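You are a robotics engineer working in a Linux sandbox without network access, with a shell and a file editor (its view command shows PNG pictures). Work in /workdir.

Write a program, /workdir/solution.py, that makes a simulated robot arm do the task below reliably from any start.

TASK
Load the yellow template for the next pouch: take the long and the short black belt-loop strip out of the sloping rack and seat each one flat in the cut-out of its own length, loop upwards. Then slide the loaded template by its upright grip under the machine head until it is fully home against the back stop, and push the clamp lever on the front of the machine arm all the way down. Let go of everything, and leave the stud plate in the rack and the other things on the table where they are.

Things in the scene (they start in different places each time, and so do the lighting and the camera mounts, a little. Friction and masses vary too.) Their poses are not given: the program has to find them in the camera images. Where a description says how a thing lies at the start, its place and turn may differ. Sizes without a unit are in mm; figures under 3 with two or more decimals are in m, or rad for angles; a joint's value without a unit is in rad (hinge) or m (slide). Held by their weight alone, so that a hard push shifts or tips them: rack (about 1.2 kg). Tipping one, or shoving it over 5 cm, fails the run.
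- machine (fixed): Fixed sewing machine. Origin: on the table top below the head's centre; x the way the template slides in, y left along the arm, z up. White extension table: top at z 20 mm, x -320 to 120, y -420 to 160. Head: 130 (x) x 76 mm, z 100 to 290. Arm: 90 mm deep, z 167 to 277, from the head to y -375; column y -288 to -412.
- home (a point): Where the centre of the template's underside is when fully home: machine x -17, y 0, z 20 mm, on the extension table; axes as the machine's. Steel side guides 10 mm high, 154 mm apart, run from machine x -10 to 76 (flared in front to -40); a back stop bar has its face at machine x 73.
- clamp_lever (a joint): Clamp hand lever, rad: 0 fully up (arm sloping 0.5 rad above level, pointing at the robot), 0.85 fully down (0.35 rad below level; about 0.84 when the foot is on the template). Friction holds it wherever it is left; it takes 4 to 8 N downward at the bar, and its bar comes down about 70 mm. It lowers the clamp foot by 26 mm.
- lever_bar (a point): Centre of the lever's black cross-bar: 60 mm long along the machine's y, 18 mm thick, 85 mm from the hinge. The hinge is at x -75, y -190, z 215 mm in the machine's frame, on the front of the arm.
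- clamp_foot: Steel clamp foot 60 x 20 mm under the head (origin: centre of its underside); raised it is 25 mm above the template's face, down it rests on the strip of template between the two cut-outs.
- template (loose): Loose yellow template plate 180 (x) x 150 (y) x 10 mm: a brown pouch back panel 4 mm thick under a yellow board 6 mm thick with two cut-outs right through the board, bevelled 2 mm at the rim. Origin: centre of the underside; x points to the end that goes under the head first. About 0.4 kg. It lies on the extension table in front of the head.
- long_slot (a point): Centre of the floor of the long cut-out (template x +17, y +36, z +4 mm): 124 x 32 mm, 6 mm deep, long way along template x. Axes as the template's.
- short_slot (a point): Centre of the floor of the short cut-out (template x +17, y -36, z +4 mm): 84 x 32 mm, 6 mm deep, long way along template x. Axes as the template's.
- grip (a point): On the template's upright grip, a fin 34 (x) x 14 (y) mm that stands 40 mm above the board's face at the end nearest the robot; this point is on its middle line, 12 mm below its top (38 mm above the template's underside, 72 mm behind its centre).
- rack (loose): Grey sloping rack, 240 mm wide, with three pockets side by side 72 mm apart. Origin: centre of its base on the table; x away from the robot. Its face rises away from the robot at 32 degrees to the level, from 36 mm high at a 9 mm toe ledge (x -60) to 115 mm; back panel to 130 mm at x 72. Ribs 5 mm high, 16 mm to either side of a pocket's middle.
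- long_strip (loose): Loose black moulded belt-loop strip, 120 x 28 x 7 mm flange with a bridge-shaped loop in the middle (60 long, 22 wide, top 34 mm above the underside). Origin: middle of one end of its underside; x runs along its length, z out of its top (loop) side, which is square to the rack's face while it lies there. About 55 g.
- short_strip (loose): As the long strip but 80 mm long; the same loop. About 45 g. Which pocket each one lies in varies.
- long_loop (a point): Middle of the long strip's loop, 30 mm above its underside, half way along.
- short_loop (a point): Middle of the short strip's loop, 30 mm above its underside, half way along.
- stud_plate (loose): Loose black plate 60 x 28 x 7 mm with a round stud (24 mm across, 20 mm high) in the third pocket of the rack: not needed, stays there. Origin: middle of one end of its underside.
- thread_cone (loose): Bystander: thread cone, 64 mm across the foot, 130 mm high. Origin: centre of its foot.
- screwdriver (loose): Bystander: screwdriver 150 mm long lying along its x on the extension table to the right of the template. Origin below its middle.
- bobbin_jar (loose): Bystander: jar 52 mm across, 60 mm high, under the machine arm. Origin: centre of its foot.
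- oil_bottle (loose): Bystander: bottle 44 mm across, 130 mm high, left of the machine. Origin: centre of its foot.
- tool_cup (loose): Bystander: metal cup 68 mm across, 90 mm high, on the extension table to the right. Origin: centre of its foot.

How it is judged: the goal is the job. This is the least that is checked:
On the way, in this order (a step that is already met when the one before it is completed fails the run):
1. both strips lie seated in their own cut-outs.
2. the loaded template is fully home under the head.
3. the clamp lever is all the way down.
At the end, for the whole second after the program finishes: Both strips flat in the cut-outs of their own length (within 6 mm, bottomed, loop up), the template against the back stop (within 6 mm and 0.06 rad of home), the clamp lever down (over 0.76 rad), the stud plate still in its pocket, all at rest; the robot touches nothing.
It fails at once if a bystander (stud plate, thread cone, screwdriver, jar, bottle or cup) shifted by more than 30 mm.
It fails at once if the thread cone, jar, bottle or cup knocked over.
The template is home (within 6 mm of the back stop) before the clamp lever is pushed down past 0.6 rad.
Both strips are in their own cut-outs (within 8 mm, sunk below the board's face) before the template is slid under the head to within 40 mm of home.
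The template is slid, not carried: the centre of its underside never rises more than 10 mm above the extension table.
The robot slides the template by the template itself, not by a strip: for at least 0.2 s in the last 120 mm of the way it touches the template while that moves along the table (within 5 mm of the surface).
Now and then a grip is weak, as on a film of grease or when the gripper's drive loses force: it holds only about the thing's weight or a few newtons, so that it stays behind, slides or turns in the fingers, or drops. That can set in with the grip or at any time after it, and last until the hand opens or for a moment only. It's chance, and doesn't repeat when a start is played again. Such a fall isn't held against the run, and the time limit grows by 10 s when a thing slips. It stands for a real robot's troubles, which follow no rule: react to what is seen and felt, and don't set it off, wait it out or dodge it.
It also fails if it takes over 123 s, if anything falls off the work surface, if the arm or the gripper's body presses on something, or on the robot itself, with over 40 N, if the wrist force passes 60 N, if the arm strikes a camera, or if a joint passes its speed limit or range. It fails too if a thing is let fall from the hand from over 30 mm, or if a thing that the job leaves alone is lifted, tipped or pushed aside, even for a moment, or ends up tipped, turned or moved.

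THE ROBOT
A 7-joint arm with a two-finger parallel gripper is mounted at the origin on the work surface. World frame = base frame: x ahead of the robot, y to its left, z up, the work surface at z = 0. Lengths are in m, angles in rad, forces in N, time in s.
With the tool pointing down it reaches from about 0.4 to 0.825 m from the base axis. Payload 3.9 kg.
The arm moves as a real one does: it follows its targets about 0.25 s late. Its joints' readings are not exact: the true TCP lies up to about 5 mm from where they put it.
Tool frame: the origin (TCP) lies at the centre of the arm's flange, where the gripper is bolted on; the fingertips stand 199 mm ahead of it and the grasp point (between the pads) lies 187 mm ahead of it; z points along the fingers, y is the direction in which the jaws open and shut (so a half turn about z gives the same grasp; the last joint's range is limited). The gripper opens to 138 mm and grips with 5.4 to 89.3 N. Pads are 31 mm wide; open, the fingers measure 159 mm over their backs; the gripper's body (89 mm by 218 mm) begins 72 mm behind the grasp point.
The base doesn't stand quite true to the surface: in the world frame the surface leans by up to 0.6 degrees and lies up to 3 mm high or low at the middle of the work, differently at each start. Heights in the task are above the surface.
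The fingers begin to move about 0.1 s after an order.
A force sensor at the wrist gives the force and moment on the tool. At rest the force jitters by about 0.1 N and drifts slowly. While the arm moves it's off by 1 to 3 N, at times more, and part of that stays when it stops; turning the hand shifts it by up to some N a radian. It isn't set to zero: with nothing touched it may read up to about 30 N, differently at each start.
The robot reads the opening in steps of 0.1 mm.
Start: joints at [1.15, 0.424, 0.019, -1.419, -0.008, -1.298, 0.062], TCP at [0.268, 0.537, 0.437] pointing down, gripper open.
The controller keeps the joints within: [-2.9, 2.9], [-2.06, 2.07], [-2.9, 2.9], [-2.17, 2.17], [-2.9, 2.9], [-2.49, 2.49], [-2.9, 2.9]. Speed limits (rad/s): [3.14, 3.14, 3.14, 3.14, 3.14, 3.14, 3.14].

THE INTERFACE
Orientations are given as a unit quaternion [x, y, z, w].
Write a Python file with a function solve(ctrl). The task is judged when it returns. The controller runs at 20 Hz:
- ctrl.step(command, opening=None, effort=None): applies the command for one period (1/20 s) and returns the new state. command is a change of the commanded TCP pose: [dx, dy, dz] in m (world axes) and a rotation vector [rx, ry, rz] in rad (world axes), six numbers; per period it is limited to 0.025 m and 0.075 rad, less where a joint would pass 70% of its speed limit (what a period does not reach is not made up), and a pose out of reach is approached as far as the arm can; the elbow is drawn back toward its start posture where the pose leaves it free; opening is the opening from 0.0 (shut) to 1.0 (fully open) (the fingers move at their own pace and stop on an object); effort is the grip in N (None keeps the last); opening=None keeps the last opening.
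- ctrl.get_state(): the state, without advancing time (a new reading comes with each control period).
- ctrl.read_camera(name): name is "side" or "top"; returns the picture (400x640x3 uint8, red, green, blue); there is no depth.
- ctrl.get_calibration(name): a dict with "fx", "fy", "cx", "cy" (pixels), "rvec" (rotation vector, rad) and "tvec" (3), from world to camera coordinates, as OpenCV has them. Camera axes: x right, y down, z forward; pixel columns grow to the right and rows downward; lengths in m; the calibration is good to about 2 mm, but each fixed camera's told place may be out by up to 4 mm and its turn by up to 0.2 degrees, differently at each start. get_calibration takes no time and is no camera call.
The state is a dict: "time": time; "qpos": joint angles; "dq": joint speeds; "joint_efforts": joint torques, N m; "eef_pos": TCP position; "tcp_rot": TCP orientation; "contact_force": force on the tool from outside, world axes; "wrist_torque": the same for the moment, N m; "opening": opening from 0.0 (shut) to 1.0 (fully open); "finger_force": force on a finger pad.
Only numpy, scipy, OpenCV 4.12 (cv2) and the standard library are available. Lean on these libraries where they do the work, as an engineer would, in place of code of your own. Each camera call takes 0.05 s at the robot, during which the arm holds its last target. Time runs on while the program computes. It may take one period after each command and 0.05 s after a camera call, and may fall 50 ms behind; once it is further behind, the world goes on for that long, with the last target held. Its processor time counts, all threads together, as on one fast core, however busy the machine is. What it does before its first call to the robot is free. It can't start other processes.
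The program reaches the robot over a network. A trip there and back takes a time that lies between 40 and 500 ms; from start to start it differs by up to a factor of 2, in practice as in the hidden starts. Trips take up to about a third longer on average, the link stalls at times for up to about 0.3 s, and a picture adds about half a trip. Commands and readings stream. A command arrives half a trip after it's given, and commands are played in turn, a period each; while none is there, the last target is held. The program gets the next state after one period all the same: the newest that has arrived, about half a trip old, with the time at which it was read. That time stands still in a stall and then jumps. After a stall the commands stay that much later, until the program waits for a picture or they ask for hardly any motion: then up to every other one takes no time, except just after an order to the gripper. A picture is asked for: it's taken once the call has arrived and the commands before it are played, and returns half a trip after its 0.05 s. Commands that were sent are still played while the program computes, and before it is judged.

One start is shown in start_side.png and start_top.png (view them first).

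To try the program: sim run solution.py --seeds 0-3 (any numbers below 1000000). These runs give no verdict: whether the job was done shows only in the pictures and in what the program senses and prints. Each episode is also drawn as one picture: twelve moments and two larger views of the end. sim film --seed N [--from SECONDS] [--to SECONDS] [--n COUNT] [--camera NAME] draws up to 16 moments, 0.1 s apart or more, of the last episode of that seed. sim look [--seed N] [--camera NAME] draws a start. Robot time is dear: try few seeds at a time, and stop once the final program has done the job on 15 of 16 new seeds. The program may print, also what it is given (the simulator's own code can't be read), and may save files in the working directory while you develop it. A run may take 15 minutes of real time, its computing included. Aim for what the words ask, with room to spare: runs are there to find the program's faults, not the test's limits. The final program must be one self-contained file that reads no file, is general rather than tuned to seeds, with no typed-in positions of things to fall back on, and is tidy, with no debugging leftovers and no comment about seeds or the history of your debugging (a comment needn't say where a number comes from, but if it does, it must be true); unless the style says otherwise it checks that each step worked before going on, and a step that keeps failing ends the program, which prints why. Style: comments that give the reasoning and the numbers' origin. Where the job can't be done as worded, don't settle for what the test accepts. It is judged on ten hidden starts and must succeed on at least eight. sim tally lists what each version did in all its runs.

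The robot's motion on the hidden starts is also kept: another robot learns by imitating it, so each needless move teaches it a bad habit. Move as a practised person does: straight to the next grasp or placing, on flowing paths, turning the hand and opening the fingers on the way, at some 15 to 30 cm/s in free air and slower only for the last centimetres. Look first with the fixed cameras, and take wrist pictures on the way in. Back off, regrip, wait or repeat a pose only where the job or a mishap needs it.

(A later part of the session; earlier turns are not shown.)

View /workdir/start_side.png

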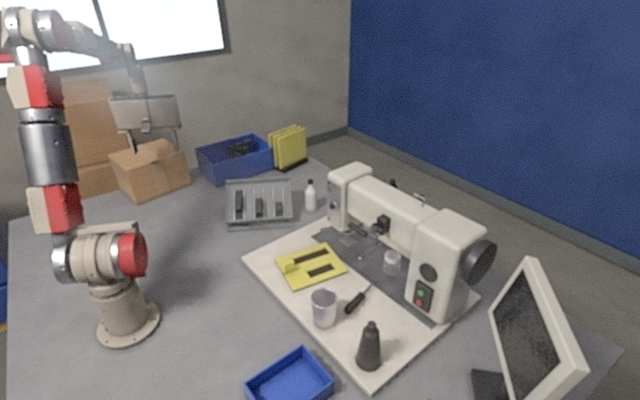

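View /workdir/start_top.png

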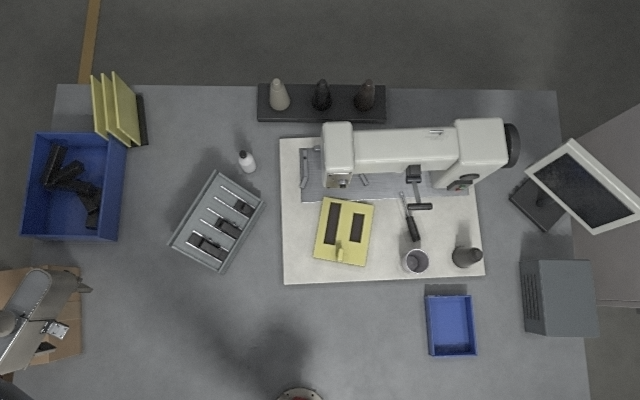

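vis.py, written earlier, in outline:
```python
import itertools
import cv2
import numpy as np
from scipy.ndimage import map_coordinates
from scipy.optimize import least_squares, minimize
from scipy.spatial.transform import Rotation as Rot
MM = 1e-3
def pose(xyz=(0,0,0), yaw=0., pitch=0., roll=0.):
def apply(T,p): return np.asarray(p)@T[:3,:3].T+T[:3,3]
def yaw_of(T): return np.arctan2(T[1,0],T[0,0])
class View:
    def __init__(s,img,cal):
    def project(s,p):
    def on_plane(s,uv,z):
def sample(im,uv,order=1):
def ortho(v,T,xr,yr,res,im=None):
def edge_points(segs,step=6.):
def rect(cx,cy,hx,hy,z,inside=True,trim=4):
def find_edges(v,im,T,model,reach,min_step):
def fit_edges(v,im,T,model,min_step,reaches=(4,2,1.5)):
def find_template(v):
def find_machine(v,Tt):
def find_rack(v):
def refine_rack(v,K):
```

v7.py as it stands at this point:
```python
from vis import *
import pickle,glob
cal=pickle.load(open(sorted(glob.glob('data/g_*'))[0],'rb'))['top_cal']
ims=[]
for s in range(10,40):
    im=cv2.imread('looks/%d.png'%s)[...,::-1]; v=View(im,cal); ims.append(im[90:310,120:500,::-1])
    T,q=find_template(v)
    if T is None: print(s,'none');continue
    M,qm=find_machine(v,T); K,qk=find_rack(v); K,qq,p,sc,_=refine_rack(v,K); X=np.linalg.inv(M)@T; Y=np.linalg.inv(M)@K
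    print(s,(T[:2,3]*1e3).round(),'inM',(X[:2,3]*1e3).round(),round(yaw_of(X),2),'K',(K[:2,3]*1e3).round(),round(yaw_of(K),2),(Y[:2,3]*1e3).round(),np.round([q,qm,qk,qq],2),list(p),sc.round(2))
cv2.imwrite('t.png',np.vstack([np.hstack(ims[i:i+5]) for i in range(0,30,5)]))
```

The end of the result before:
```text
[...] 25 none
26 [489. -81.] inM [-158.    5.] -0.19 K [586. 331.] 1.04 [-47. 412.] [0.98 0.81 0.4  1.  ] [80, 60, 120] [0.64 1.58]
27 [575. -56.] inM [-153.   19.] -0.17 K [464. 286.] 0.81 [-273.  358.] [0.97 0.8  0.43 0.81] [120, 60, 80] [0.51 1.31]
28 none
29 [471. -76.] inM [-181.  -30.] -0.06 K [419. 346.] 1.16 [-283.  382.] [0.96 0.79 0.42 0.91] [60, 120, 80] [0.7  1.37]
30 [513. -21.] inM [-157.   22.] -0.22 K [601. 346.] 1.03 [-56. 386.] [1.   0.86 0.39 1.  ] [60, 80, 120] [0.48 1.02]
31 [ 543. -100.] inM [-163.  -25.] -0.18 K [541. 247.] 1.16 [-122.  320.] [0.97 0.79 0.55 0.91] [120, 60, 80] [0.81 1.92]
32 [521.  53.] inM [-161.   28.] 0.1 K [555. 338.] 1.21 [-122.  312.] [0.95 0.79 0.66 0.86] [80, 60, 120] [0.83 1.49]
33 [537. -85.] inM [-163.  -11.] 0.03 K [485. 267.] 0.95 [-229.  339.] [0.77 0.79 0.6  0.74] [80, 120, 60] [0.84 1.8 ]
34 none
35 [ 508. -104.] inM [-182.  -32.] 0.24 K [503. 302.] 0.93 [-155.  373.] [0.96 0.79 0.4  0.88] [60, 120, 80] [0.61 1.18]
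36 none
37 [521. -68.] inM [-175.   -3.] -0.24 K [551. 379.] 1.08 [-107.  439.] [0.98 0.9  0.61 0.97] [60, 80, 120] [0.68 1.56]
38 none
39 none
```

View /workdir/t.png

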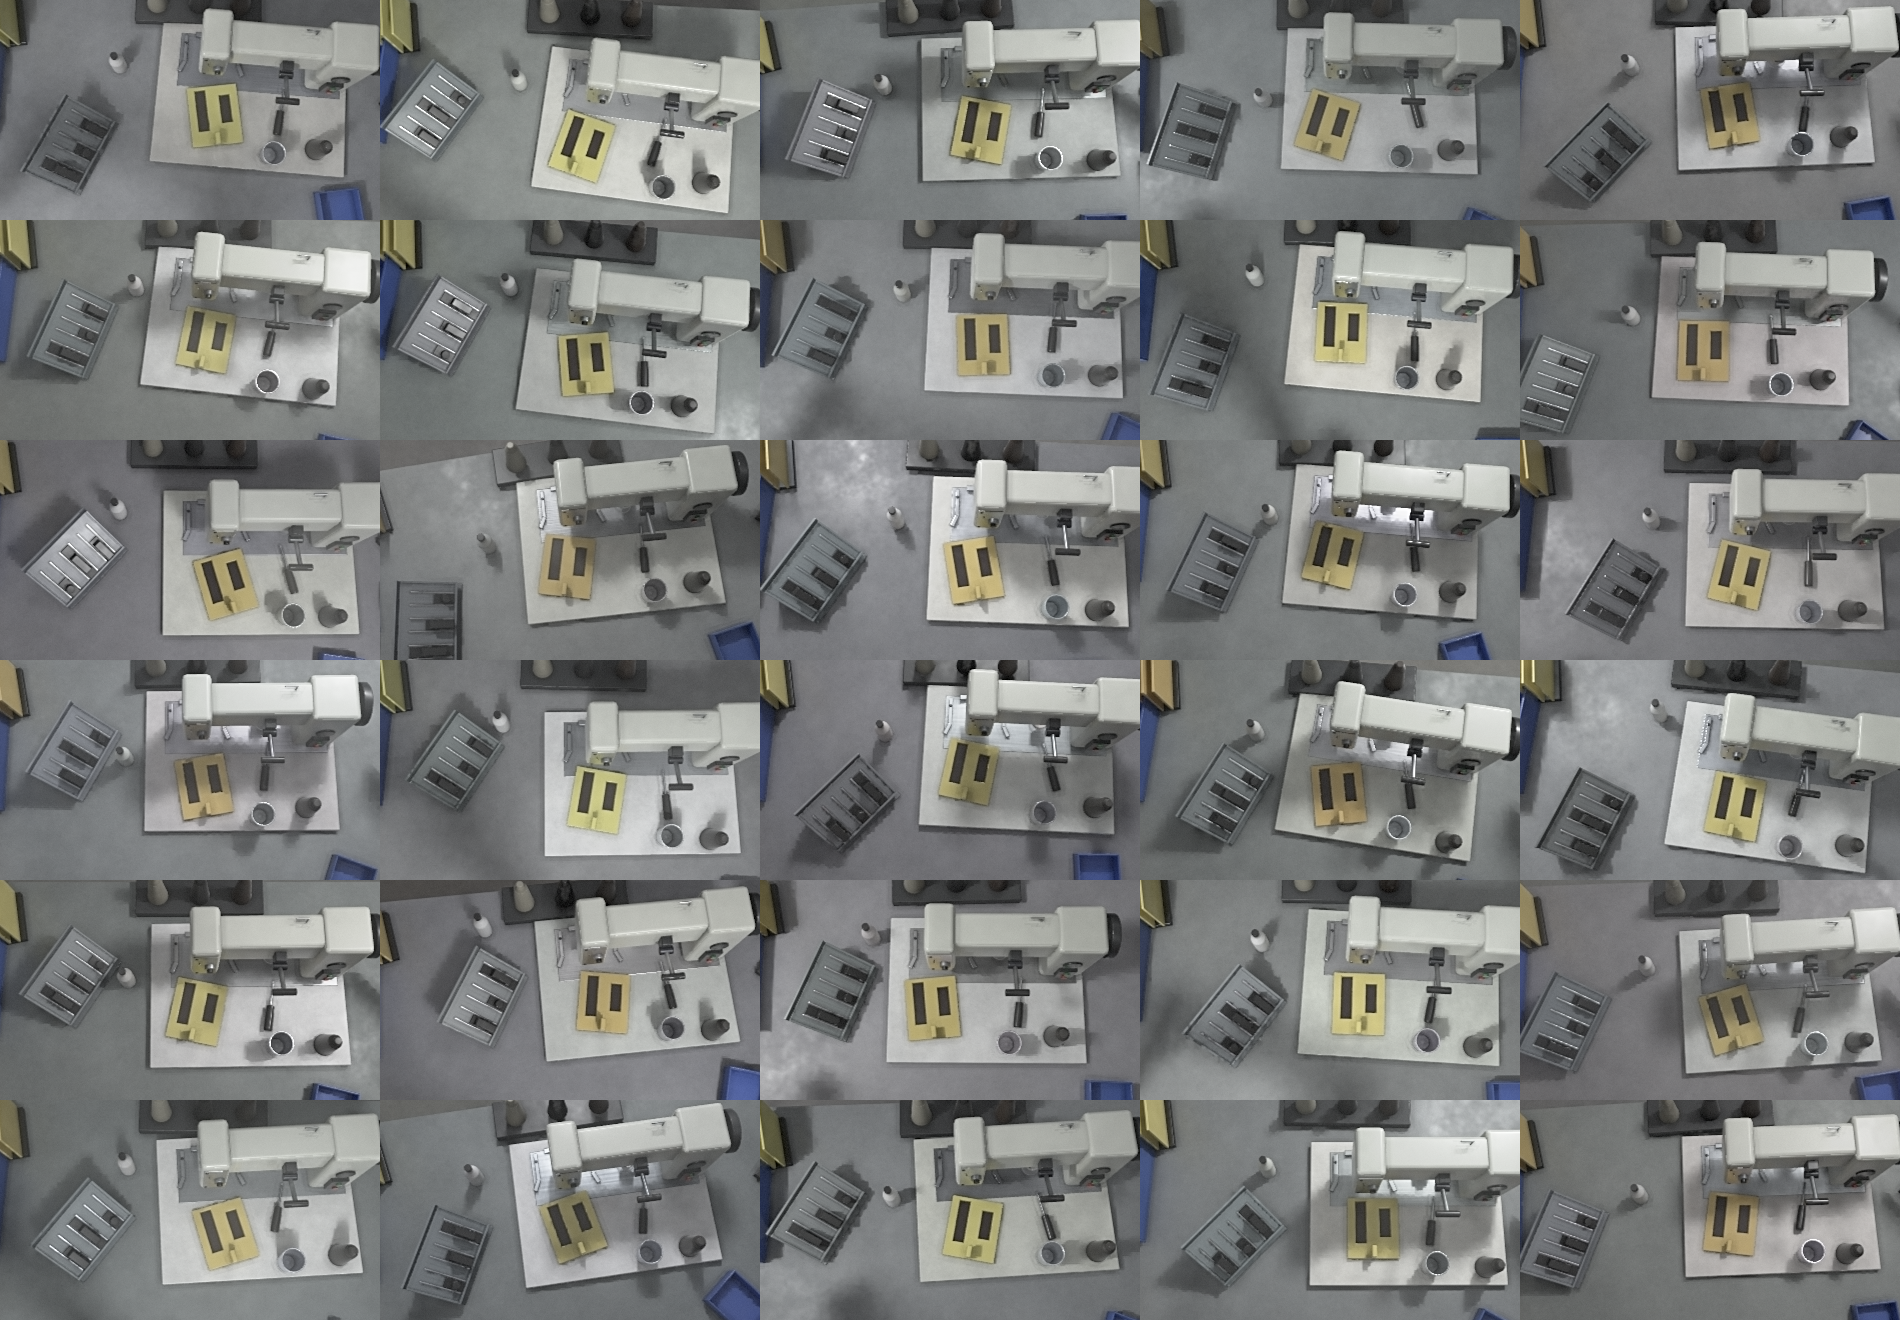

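```bash
cd /workdir; cat > v8.py <<'E'
import cv2,numpy as np
L=[]
for s,x,y in ((11,110,135),(16,120,140),(20,125,135),(34,120,135),(14,280,150),(15,280,150),(19,270,160),(38,280,150)):
    L.append(cv2.resize(cv2.imread('looks/%d.png'%s)[y:y+120,x:x+120],None,fx=4,fy=4,interpolation=cv2.INTER_CUBIC))
cv2.imwrite('t.png',np.vstack([np.hstack(L[:4]),np.hstack(L[4:])]))
E
python3 v8.py; for s in $(seq 40 79); do p=$(sim look --seed $s --camera top | awk '{print $2}'); cp $p looks/$s.png; done
```

View /workdir/t.png

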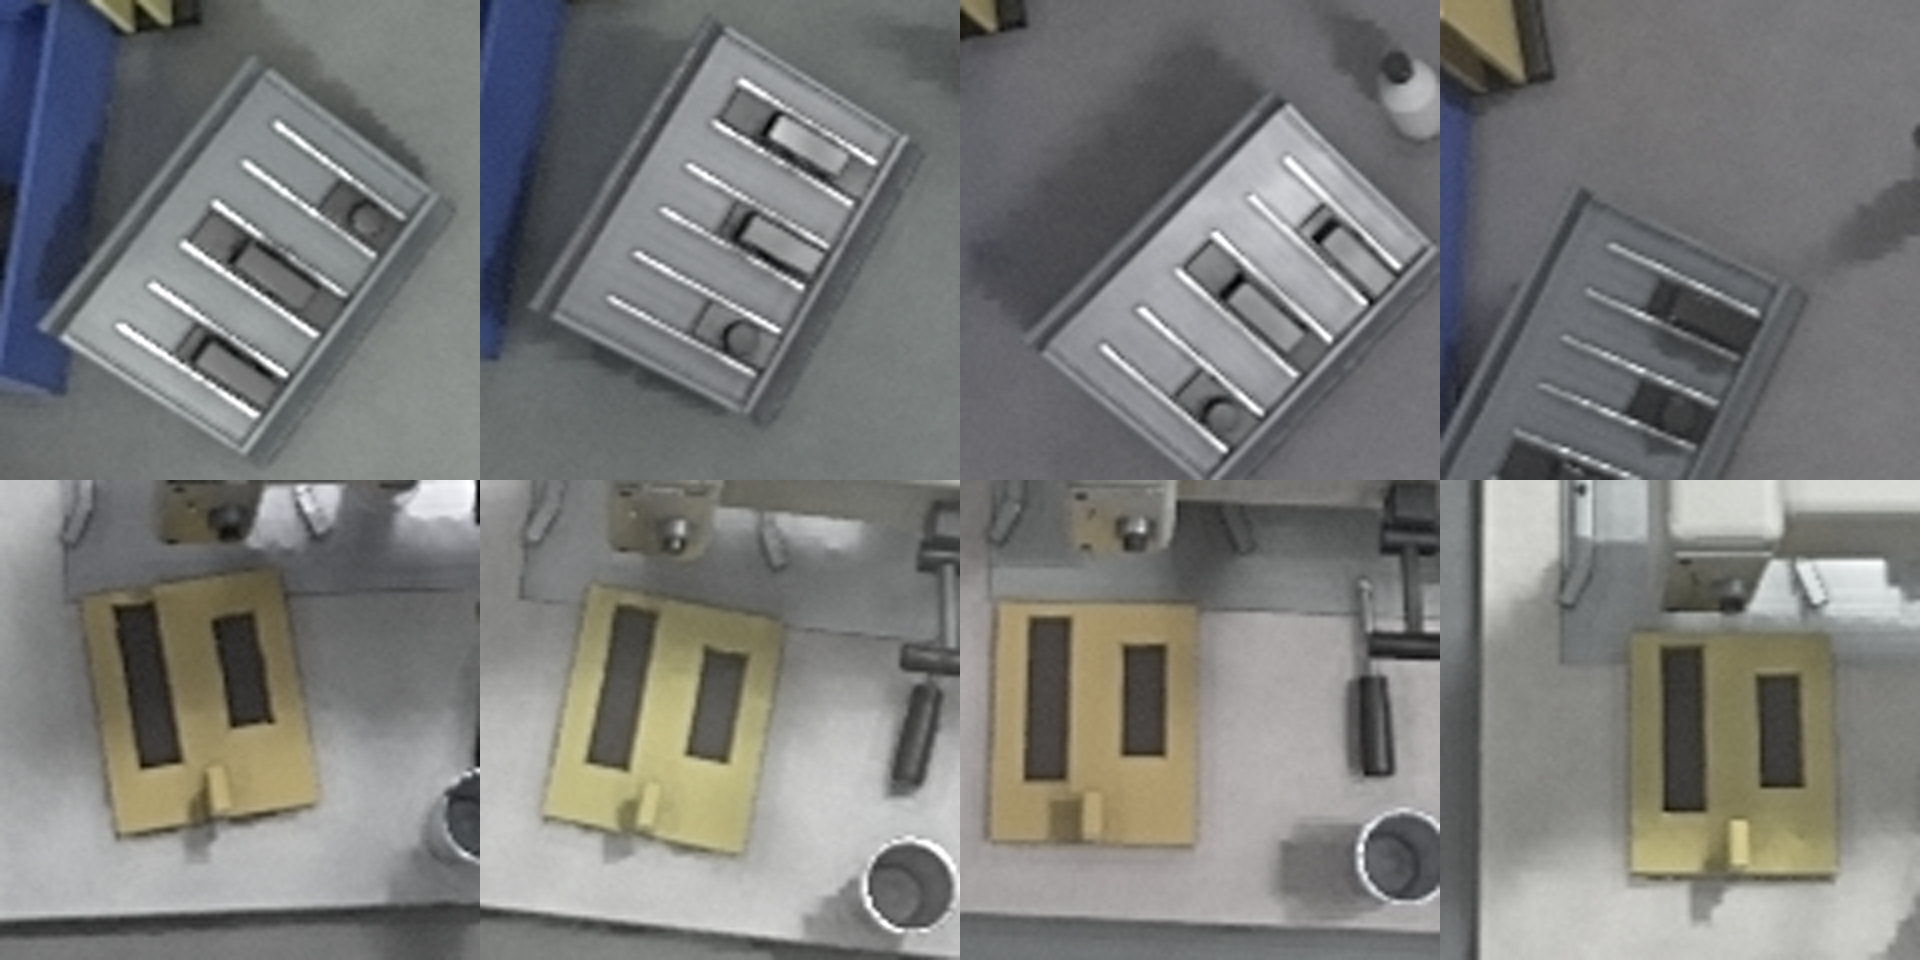

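```bash
cd /workdir; cat > vis2.py <<'E'
import itertools
from collections import namedtuple

import cv2
import numpy as np
from scipy.ndimage import gaussian_filter1d, map_coordinates
from scipy.optimize import least_squares
from scipy.spatial.transform import Rotation

cv2.setNumThreads(1)
MM = 1e-3

class Failure(Exception):
    """A step did not work and trying again would not help."""

def pose(xyz=(0, 0, 0), yaw=0.0, pitch=0.0, roll=0.0):
    frame = np.eye(4)
    frame[:3, :3] = Rotation.from_euler("ZYX", [yaw, pitch, roll]).as_matrix()
    frame[:3, 3] = xyz
    return frame

def at(x=0.0, y=0.0, z=0.0, yaw=0.0, lean=0.0):
    return pose(np.array([x, y, z]) * MM, yaw, -lean)

def apply(frame, points):
    return np.asarray(points) @ frame[:3, :3].T + frame[:3, 3]

def shifted(frame, offset):
    return pose(offset) @ frame

def yaw_of(frame):
    return np.arctan2(frame[1, 0], frame[0, 0])

def grid(xs, ys, z):
    return np.array([(x, y, z) for x in xs for y in ys], float) * MM

RACK_SLOPE = np.radians(32)
RACK_FACE = at(-60, 0, 36, lean=RACK_SLOPE)
POCKETS = (-72, 0, 72)

class View:
    def __init__(self, picture, calibration):
        self.rot = Rotation.from_rotvec(calibration["rvec"]).as_matrix()
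        self.shift = np.asarray(calibration["tvec"], float)
        self.focal = np.array([calibration["fx"], calibration["fy"]])
        self.centre = np.array([calibration["cx"], calibration["cy"]])
        self.eye = -self.rot.T @ self.shift
        self.rgb = rgb = picture.astype(np.float32)
        grey = cv2.cvtColor(rgb, cv2.COLOR_RGB2GRAY)
        level = cv2.GaussianBlur(grey, (0, 0), 1.0) + 10
        self.light = np.log(grey + 10)
        self.yellow = rgb[..., :2].min(axis=2) - rgb[..., 2]
        self.yellowish = np.clip(self.yellow / level / 0.3, 0, 1)
        self.cool = (rgb[..., 2] - rgb[..., 0]) / level

    def project(self, points):
        seen = points @ self.rot.T + self.shift
        return seen[..., :2] / seen[..., 2:] * self.focal + self.centre

    def on_level(self, pixel, z):
        ray = np.append((pixel - self.centre) / self.focal, 1.0) @ self.rot
        return self.eye + ray * (z - self.eye[2]) / ray[2]

    def read(self, image, frame, points):
        return sample(image, self.project(apply(frame, points)))

def sample(image, pixels):
    return map_coordinates(image, [pixels[..., 1], pixels[..., 0]], order=1, mode="nearest")

def search(view, image, guesses, high, low, radius):
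    points = np.vstack([high, low])
    weights = np.r_[np.full(len(high), 1 / len(high)), np.full(len(low), -1 / len(low))]
    best_score, best = -np.inf, None
    for guess in guesses:
        world = apply(guess, points)
        pixels = np.rint(view.project(world)).astype(int)
        corner = pixels.min(axis=0)
        size = pixels.max(axis=0) - corner + 1
        kernel = np.zeros(size[::-1], np.float32)
        np.add.at(kernel, tuple((pixels - corner).T[::-1]), weights)
        window = cv2.getRectSubPix(image, tuple((size + 2 * radius).tolist()), tuple((corner + (size - 1) / 2).tolist()))
        _, score, _, peak = cv2.minMaxLoc(cv2.matchTemplate(window, kernel, cv2.TM_CCORR))
        if score > best_score:
            middle = world.mean(axis=0)
            moved = view.on_level(view.project(middle) + peak - radius, middle[2])
            best_score, best = score, shifted(guess, moved - middle)
    return best, best_score

Edges = namedtuple("Edges", "points along")

def edges(segments, spacing):
    points, along = [], []
    for a, b in np.array(segments, float):
        length = np.linalg.norm(b - a)
        count = max(1, round(length / spacing))
        points += [a + (b - a) * (i + 0.5) / count for i in range(count)]
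        along += [(b - a) / length] * count
    return Edges(np.array(points) * MM, np.array(along))

def rectangle(x, y, length, width, z, hole=False):
    a, b, cut = length / 2, width / 2, 4
    sides = [((x - a + cut, y - b, z), (x + a - cut, y - b, z)), ((x + a, y - b + cut, z), (x + a, y + b - cut, z)),
             ((x + a - cut, y + b, z), (x - a + cut, y + b, z)), ((x - a, y + b - cut, z), (x - a, y - b + cut, z))]
    return [side[::-1] for side in sides] if hole else sides

def flanks(model, gap):
    across = np.cross([0, 0, 1], model.along) * gap * MM
    return model.points + across, model.points - across

def find_edges(view, image, frame, model, reach, min_step):
    pixels = view.project(apply(frame, model.points))
    tangent = view.project(apply(frame, model.points + model.along * MM)) - pixels
    tangent /= np.linalg.norm(tangent, axis=1, keepdims=True)
    normal = tangent[:, ::-1] * [1, -1]
    steps = np.arange(-reach - 1, reach + 1.01, 0.25)
    lines = pixels[:, None] + steps[:, None] * normal[:, None]
    profile = np.mean([sample(image, lines + k * tangent[:, None]) for k in (-1, 0, 1)], axis=0)
    slope = 4 * gaussian_filter1d(profile, 2.5, axis=1, order=1, mode="nearest")
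    peak = slope[:, 3:-3].argmax(axis=1) + 3
    before, top, after = (slope[np.arange(len(peak)), peak + k] for k in (-1, 0, 1))
    found = (top > min_step) & (top >= before) & (top >= after)
    offset = steps[peak] + 0.125 * (before - after) / np.minimum(before - 2 * top + after, -1e-6)
    return pixels + offset[:, None] * normal, normal, found

def fit_edges(view, image, frame, model, min_step, reaches=(3, 2, 1.5), move=at, start=(0, 0, 0)):
    x = np.zeros(3)
    for reach in reaches:
        hits, normal, found = find_edges(view, image, frame, model, reach, min_step)
        if found.sum() < 6:
            return frame, 0.0
        def moved(x): return frame @ at(x[0], x[1], yaw=x[2] / 100)
        def misfit(x):
            return ((view.project(apply(moved(x), model.points)) - hits) * normal).sum(axis=1)[found]
        fit = least_squares(misfit, np.zeros(3), loss="cauchy", f_scale=reach / 4)
        frame = moved(fit.x)
    return frame, np.sum(np.abs(fit.fun) < 0.8) / len(found)

BOARD_EDGES = edges(rectangle(0, 0, 180, 150, 9), 6)
TEMPLATE_EDGES = edges(rectangle(0, 0, 180, 150, 9) + rectangle(17, 36, 124, 32, 7, hole=True) + rectangle(17, -36, 84, 32, 7, hole=True), 6)

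def find_template(view):
    count, _, stats, centres = cv2.connectedComponentsWithStats((view.yellowish > 0.6).astype(np.uint8))
    guesses = [pose(view.on_level(centres[i], 0.02), yaw) for i in range(1, count) if stats[i, cv2.CC_STAT_AREA] > 1200
               for yaw in np.arange(-1, 1.01, 0.06)]
    frame, _ = search(view, view.yellowish, guesses, *flanks(TEMPLATE_EDGES, 6), radius=20)
    return fit_edges(view, view.yellow, frame, TEMPLATE_EDGES, 3)

TABLE_EDGES = edges([((-320, 155, 20), (-320, -415, 20)), ((115, 160, 20), (-315, 160, 20)),
                     ((-315, -420, 20), (-130, -420, 20)), ((120, 70, 20), (120, 155, 20))], 10)

def find_machine(view, template):
    guesses = [template @ at(z=-20, yaw=yaw) @ at(170) for yaw in np.arange(-0.45, 0.46, 0.02)]
    light = cv2.GaussianBlur(view.light, (0, 0), 1.0)
    frame, _ = search(view, light, guesses, *flanks(TABLE_EDGES, 5), radius=25)
    return fit_edges(view, view.light, frame, TABLE_EDGES, 0.02, (4, 2, 1.5))

RIBS = [y + side for y in POCKETS for side in (-18, 18)]

def find_rack(view, machine):
    ridges = cv2.morphologyEx(view.light, cv2.MORPH_TOPHAT, np.ones((5, 5), np.uint8))
    ridges = cv2.GaussianBlur(np.minimum(ridges, 0.25), (0, 0), 0.8)
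    high = apply(RACK_FACE, grid(range(8, 126, 5), RIBS, 4))
    low = apply(RACK_FACE, np.vstack([grid(range(8, 126, 5), (-105, -36, 36, 105), 0), grid(range(90, 126, 5), POCKETS, 0), grid((134, 137, 140), RIBS, 0)]))
    guesses = []
    for bearing in np.arange(-1.2, 1.21, 0.24):
        place = pose(yaw=bearing) @ at(640)
        if not -420 < (np.linalg.inv(machine) @ place)[1, 3] / MM < 200:
            guesses += [place @ at(yaw=turn) for turn in np.arange(-1.0, 1.01, 0.07)]
    rack, _ = search(view, ridges, guesses, high, low, radius=45)
    rack, sc0 = search(view, ridges, [rack @ at(yaw=turn) for turn in np.arange(-0.15, 0.16, 0.015)], high, low, radius=16)

    slides = np.arange(-12, 13)
    def end_step(length, y):
        lines = np.array([grid(length + slide + np.array([-5, -2, 3, 6]), (y - 7, y, y + 7), 7) for slide in slides])
        light = view.read(view.light, rack @ RACK_FACE, lines).reshape(-1, 4, 3).mean(axis=2)
        return light[:, 2:].min(axis=1) - light[:, :2].min(axis=1)
    orders = list(itertools.permutations((120, 80, 60)))
    steps = np.array([[end_step(length, y) for length, y in zip(order, POCKETS)] for order in orders])
    scores = np.sqrt(np.maximum(steps, 0)).sum(axis=1)
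    best, slide = np.unravel_index(scores.argmax(), scores.shape)
    order = orders[best]
    rack = rack @ at(slides[slide] * np.cos(RACK_SLOPE))
    ribs = edges([s for y in RIBS for s in (((10, y - 3, 4), (122, y - 3, 4)), ((122, y + 3, 4), (10, y + 3, 4)))], 8)
    ends = edges([((length, y + 11, 7), (length, y - 11, 7)) for length, y in zip(order, POCKETS)], 2)
    model = Edges(apply(RACK_FACE, np.vstack([ribs.points, ends.points])), np.vstack([ribs.along, ends.along]) @ RACK_FACE[:3, :3].T)
    rack, quality = fit_edges(view, view.light, rack, model, 0.02, (2, 1.5))
    return rack, dict(zip(order, POCKETS)), (quality, sc0, slides[slide], *np.sort(scores.max(axis=1))[-2:])
E
cat > v7.py <<'E'
from vis2 import *
from vis import ortho
import pickle,glob,time
G=[pickle.load(open(f,'rb')) for f in sorted(glob.glob('data/g_*'))]
cal=dict(G[0]['top_cal']); cal['rvec']=np.mean([g['top_cal']['rvec'] for g in G],0);cal['tvec']=np.mean([g['top_cal']['tvec'] for g in G],0)
V=[View(g['top'][0],g['top_cal']) for g in G]+[View(cv2.imread('looks/%d.png'%s)[...,::-1],cal) for s in range(10,80)]
ims=[];av=[]
for s,v in enumerate(V,6):
    t=time.process_time();T,q=find_template(v);t1=time.process_time();M,qm=find_machine(v,T);t2=time.process_time(); K,p,qq=find_rack(v,M);t3=time.process_time()
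    X=np.linalg.inv(M)@T; Y=np.linalg.inv(M)@K
    print(s,(T[:2,3]*1e3).round(),(X[:2,3]*1e3).round(),round(yaw_of(X),2),'K',(K[:2,3]*1e3).round(),round(yaw_of(K),2),np.round([q,qm,*qq],2))
    im=ortho(v,K@RACK_FACE@at(z=7),(-.02,.15),(-.125,.125),.0012).copy()
    for L,y in p.items(): cv2.circle(im,(int((125-y)/1.2),int((150-L)/1.2)),2,(255,0,0),-1)
    cv2.putText(im,str(s),(0,12),0,.5,(255,255,0)); ims.append(im*1.3)
    av.append(ortho(v,M@at(z=125),(-.35,.15),(-.3,.55),.001))
print(t1-t,t2-t1,t3-t2)
ims+=[ims[0]*0]*(81-len(ims))
cv2.imwrite('t.png',np.vstack([np.hstack(ims[i:i+9]) for i in range(0,81,9)])[...,::-1])
cv2.imwrite('s.png',np.vstack([np.min(av,0)*2,np.max(av,0)])[...,::-1])
E
python3 v7.py 2>&1 | grep -v WARN
```

View /workdir/t.png

View /workdir/s.png

```text
6 [ 493. -104.] [-184.   -4.] -0.19 K [566. 221.] 1.04 [ 1.    0.88  0.52  0.04 -1.    1.08  1.37]
7 [555. -32.] [-165.   13.] -0.25 K [591. 339.] 1.06 [1.   1.   0.87 0.05 3.   1.24 2.12]
8 [573. -50.] [-157.   25.] 0.13 K [627. 306.] 0.93 [0.99 0.99 1.   0.11 8.   1.23 2.49]
9 [543. -44.] [-175.   -5.] -0.05 K [507. 371.] 1.18 [ 0.98  0.98  0.69  0.08 -9.    0.48  0.67]
10 [577. -89.] [-168.  -21.] 0.19 K [521. 296.] 1.08 [ 0.99  0.84  0.59  0.06 -3.    0.54  0.54]
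11 [488. -49.] [-183.   28.] -0.21 K [599. 379.] 0.93 [0.97 0.79 0.99 0.12 4.   1.67 1.93]
12 [ 532. -107.] [-175.  -16.] -0.21 K [544. 323.] 1.23 [0.98 0.94 0.98 0.12 4.   1.55 2.36]
13 [553.  -7.] [-185.   27.] -0.28 K [536. 376.] 1.27 [ 0.97  0.9   0.87  0.07 -2.    1.05  1.97]
14 [579. -75.] [-162.    2.] 0.12 K [445. 323.] 0.79 [0.99 0.93 0.6  0.07 3.   0.62 0.82]
15 [565. -64.] [-167.  -20.] -0.09 K [600. 318.] 1.17 [0.99 0.81 1.   0.1  6.   1.18 2.11]
16 [492. -59.] [-165.  -27.] 0.2 K [614. 351.] 1.05 [0.98 0.79 1.   0.11 7.   1.97 2.  ]
17 [ 547. -112.] [-178.   -8.] 0.07 K [627. 323.] 1.14 [ 0.96  0.94  0.56  0.05 -7.    0.49  0.53]
18 [588. -50.] [-151.    5.] 0.04 K [539. 359.] 1.25 [0.97 0.86 0.73 0.08 7.   0.58 0.62]
19 [534.   4.] [-176.   14.] 0.02 K [446. 433.] 1.2 [1.   0.86 1.   0.13 7.   1.32 2.03]
20 [ 490. -117.] [-173.  -25.] 0.27 K [577. 318.] 0.8 [ 1.    0.86  0.87  0.12 12.    2.35  2.39]
21 [547.  -7.] [-163.   29.] -0.21 K [387. 386.] 1.58 [0.97 0.99 0.78 0.05 5.   0.91 1.99]
22 [534. -84.] [-168.   27.] 0.2 K [540. 311.] 0.95 [ 0.95  0.79  0.44  0.05 -9.    0.39  0.4 ]
23 [581. -24.] [-164.   23.] -0.16 K [561. 317.] 1.15 [0.98 0.86 1.   0.11 3.   1.09 2.26]
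24 [ 519. -100.] [-166.    3.] -0.23 K [519. 163.] -0.66 [ 1.    1.    0.31  0.04 12.    0.87  0.96]
25 [545. -55.] [-188.  -16.] 0.16 K [625. 338.] 1.06 [ 0.97  0.79  0.75  0.09 12.    0.67  1.  ]
26 [503. -93.] [-158.    5.] -0.19 K [623. 312.] 0.99 [0.98 0.86 1.   0.11 9.   1.15 2.29]
27 [591. -74.] [-153.   18.] -0.16 K [548. 222.] 0.76 [ 0.97  0.86  0.57  0.05 11.    1.08  1.54]
28 [523. -39.] [-186.   -9.] 0.25 K [526. 281.] 1.02 [0.99 0.79 0.99 0.12 6.   0.97 2.41]
29 [485. -87.] [-181.  -30.] -0.06 K [485. 311.] 1.1 [ 0.95  0.79  0.69  0.09 -5.    0.36  0.4 ]
30 [531. -35.] [-157.   21.] -0.22 K [639. 326.] 0.97 [1.   0.86 1.   0.12 6.   1.06 2.22]
31 [ 556. -115.] [-163.  -25.] -0.18 K [574. 231.] 1.11 [0.98 0.79 0.91 0.08 7.   1.39 2.52]
32 [543.  38.] [-161.   28.] 0.1 K [644. 343.] 1.14 [ 0.94  0.79  0.41  0.04 -7.    1.12  1.19]
33 [ 550. -100.] [-163.  -11.] 0.03 K [518. 254.] 0.9 [0.77 0.79 0.75 0.06 8.   1.25 2.44]
34 [506. -75.] [-171.   19.] 0.22 K [508. 402.] 1.14 [0.96 0.79 1.   0.13 6.   0.98 2.26]
35 [ 521. -118.] [-182.  -32.] 0.23 K [538. 288.] 0.87 [ 0.91  0.79  0.89  0.11 10.    1.27  2.02]
36 [545. -23.] [-161.    0.] 0.22 K [468. 330.] 1.23 [0.91 0.94 0.95 0.09 7.   1.   2.23]
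37 [536. -82.] [-175.   -4.] -0.24 K [616. 334.] 1.02 [ 0.97  0.83  0.7   0.08 -7.    0.45  0.49]
38 [ 536. -142.] [-152.  -28.] -0.0 K [492. 281.] 0.77 [0.98 0.87 0.59 0.05 3.   0.62 0.89]
39 [553. -78.] [-167.   19.] -0.15 K [515. 404.] 1.21 [0.98 0.79 1.   0.11 6.   1.06 2.42]
40 [552. -30.] [-162.   26.] -0.09 K [583. 286.] 0.87 [0.98 0.8  0.94 0.07 3.   1.24 2.1 ]
41 [584. -61.] [-154.  -10.] 0.07 K [567. 326.] 1.27 [0.91 0.79 0.72 0.09 1.   0.59 0.64]
42 [553. -37.] [-183.   28.] 0.16 K [425. 272.] 1.14 [0.95 0.94 0.98 0.09 9.   1.2  2.12]
43 [ 557. -129.] [-163.  -19.] -0.13 K [521. 333.] 1.22 [ 0.85  0.79  0.85  0.08 12.    1.16  2.49]
44 [ 482. -100.] [-181.   22.] -0.09 K [653. 346.] 1.01 [1.   0.99 0.55 0.04 2.   1.29 1.3 ]
45 [551. -68.] [-166.   15.] 0.06 K [651. 297.] 0.98 [0.97 0.79 1.   0.12 2.   0.98 2.26]
46 [ 598. -131.] [-153.  -25.] 0.16 K [601. 275.] 0.84 [0.97 0.79 1.   0.12 4.   1.09 2.42]
47 [587. -55.] [-149.  -12.] 0.2 K [468. 429.] 1.41 [0.91 0.79 0.96 0.09 6.   1.12 2.25]
48 [514. -75.] [-162.   21.] 0.02 K [539. 238.] 0.82 [ 0.97  0.87  0.64  0.07 -6.    0.28  0.28]
49 [ 475. -144.] [-163.  -29.] 0.28 K [668. 248.] 0.96 [ 1.    1.    0.99  0.11 -2.    1.32  1.91]
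50 [547. -38.] [-177.    6.] 0.04 K [537. 326.] 1.07 [ 0.81  0.79  0.89  0.12 11.    1.23  2.24]
51 [561. -92.] [-158.  -16.] 0.13 K [482. 410.] -0.47 [ 0.98  0.83  0.36  0.06 -8.    0.99  0.99]
52 [547. -13.] [-167.   28.] -0.27 K [458. 378.] 1.21 [1.   1.   0.99 0.12 4.   1.49 2.41]
53 [507. -38.] [-183.    8.] 0.11 K [585. 305.] 0.98 [0.97 0.94 0.99 0.13 5.   1.38 2.33]
54 [ 519. -115.] [-184.   -2.] -0.21 K [479. 264.] 1.06 [1.   0.83 0.87 0.07 6.   0.96 2.22]
55 [576. -14.] [-169.   16.] 0.25 K [594. 289.] 0.88 [0.98 0.86 0.99 0.11 0.   0.9  2.23]
56 [ 568. -121.] [-167.  -15.] -0.08 K [559. 338.] 1.26 [0.98 0.86 1.   0.1  7.   0.99 2.27]
57 [ 547. -102.] [-172.  -21.] 0.13 K [591. 381.] 1.12 [1.   1.   1.   0.11 7.   1.44 2.5 ]
58 [476. -92.] [-156.  -20.] -0.2 K [462. 308.] 0.94 [0.98 0.79 0.61 0.08 1.   0.38 0.41]
59 [509. -66.] [-179.  -22.] 0.27 K [452. 327.] -0.64 [ 0.94  0.79  0.34  0.05 -1.    0.9   1.13]
60 [ 574. -108.] [-156.    4.] 0.27 K [588. 296.] 0.93 [0.98 0.86 1.   0.13 5.   1.35 2.1 ]
61 [487.  94.] [-171.   30.] 0.25 K [446. 444.] 1.16 [1.   1.   1.   0.11 6.   0.88 2.02]
62 [565.  -6.] [-162.   27.] 0.21 K [552. 403.] 1.03 [0.98 0.86 1.   0.13 8.   1.12 2.5 ]
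63 [497. -62.] [-178.  -22.] -0.11 K [494. 431.] 1.32 [0.94 0.8  0.57 0.04 0.   0.5  0.58]
64 [564. -90.] [-153.  -28.] 0.08 K [515. 314.] 1.22 [  0.9    0.79   0.69   0.07 -12.     0.51   0.63]
65 [525. -52.] [-150.    3.] -0.25 K [522. 395.] 0.97 [0.91 0.79 0.7  0.11 1.   0.48 0.59]
66 [563. -54.] [-168.   20.] -0.03 K [476. 281.] 1.08 [0.96 0.79 0.92 0.09 2.   1.03 2.31]
67 [523. -80.] [-164.   -5.] -0.08 K [508. 266.] 0.7 [0.97 0.94 0.76 0.04 5.   1.22 2.62]
68 [ 462. -102.] [-151.   11.] 0.02 K [664. 223.] 0.83 [0.97 0.86 1.   0.13 6.   1.66 1.98]
69 [560. -58.] [-170.   19.] -0.04 K [587. 319.] 1.01 [ 1.    0.98  0.74  0.12 -5.    0.52  0.62]
70 [574. -58.] [-160.   -3.] -0.28 K [515. 306.] 1.01 [1.   0.94 1.   0.12 8.   1.47 2.08]
71 [538. -28.] [-179.  -28.] -0.16 K [633. 303.] 0.93 [ 0.97  0.94  0.59  0.08 -5.    0.36  0.42]
72 [ 532. -120.] [-159.  -12.] -0.25 K [519. 388.] 1.04 [  0.97   0.87   0.62   0.06 -10.     0.43   0.44]
73 [ 544. -140.] [-179.  -27.] -0.18 K [585. 277.] 0.85 [0.99 0.85 1.   0.13 3.   0.96 2.37]
74 [541. -61.] [-164.   -0.] 0.15 K [577. 333.] 1.16 [ 0.95  0.79  0.5   0.04 12.    1.04  1.65]
75 [514. -73.] [-154.   18.] 0.25 K [397. 283.] 1.29 [0.94 0.79 0.61 0.05 2.   0.89 1.47]
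76 [553. -37.] [-182.  -16.] 0.27 K [554. 431.] 1.15 [ 0.85  0.79  0.74  0.12 11.    1.38  1.93]
77 [543. -75.] [-177.   -5.] -0.23 K [489. 283.] -0.79 [  0.98   0.79   0.28   0.04 -12.     0.98   1.24]
78 [565. -57.] [-171.    2.] -0.09 K [587. 307.] 0.93 [ 0.81  0.79  0.83  0.08 -2.    0.98  1.9 ]
79 [ 528. -112.] [-183.  -24.] -0.07 K [487. 444.] 1.2 [0.97 0.84 0.99 0.13 7.   0.94 1.99]
0.05222983999999897 0.07711902900000212 0.09100507999999863
```

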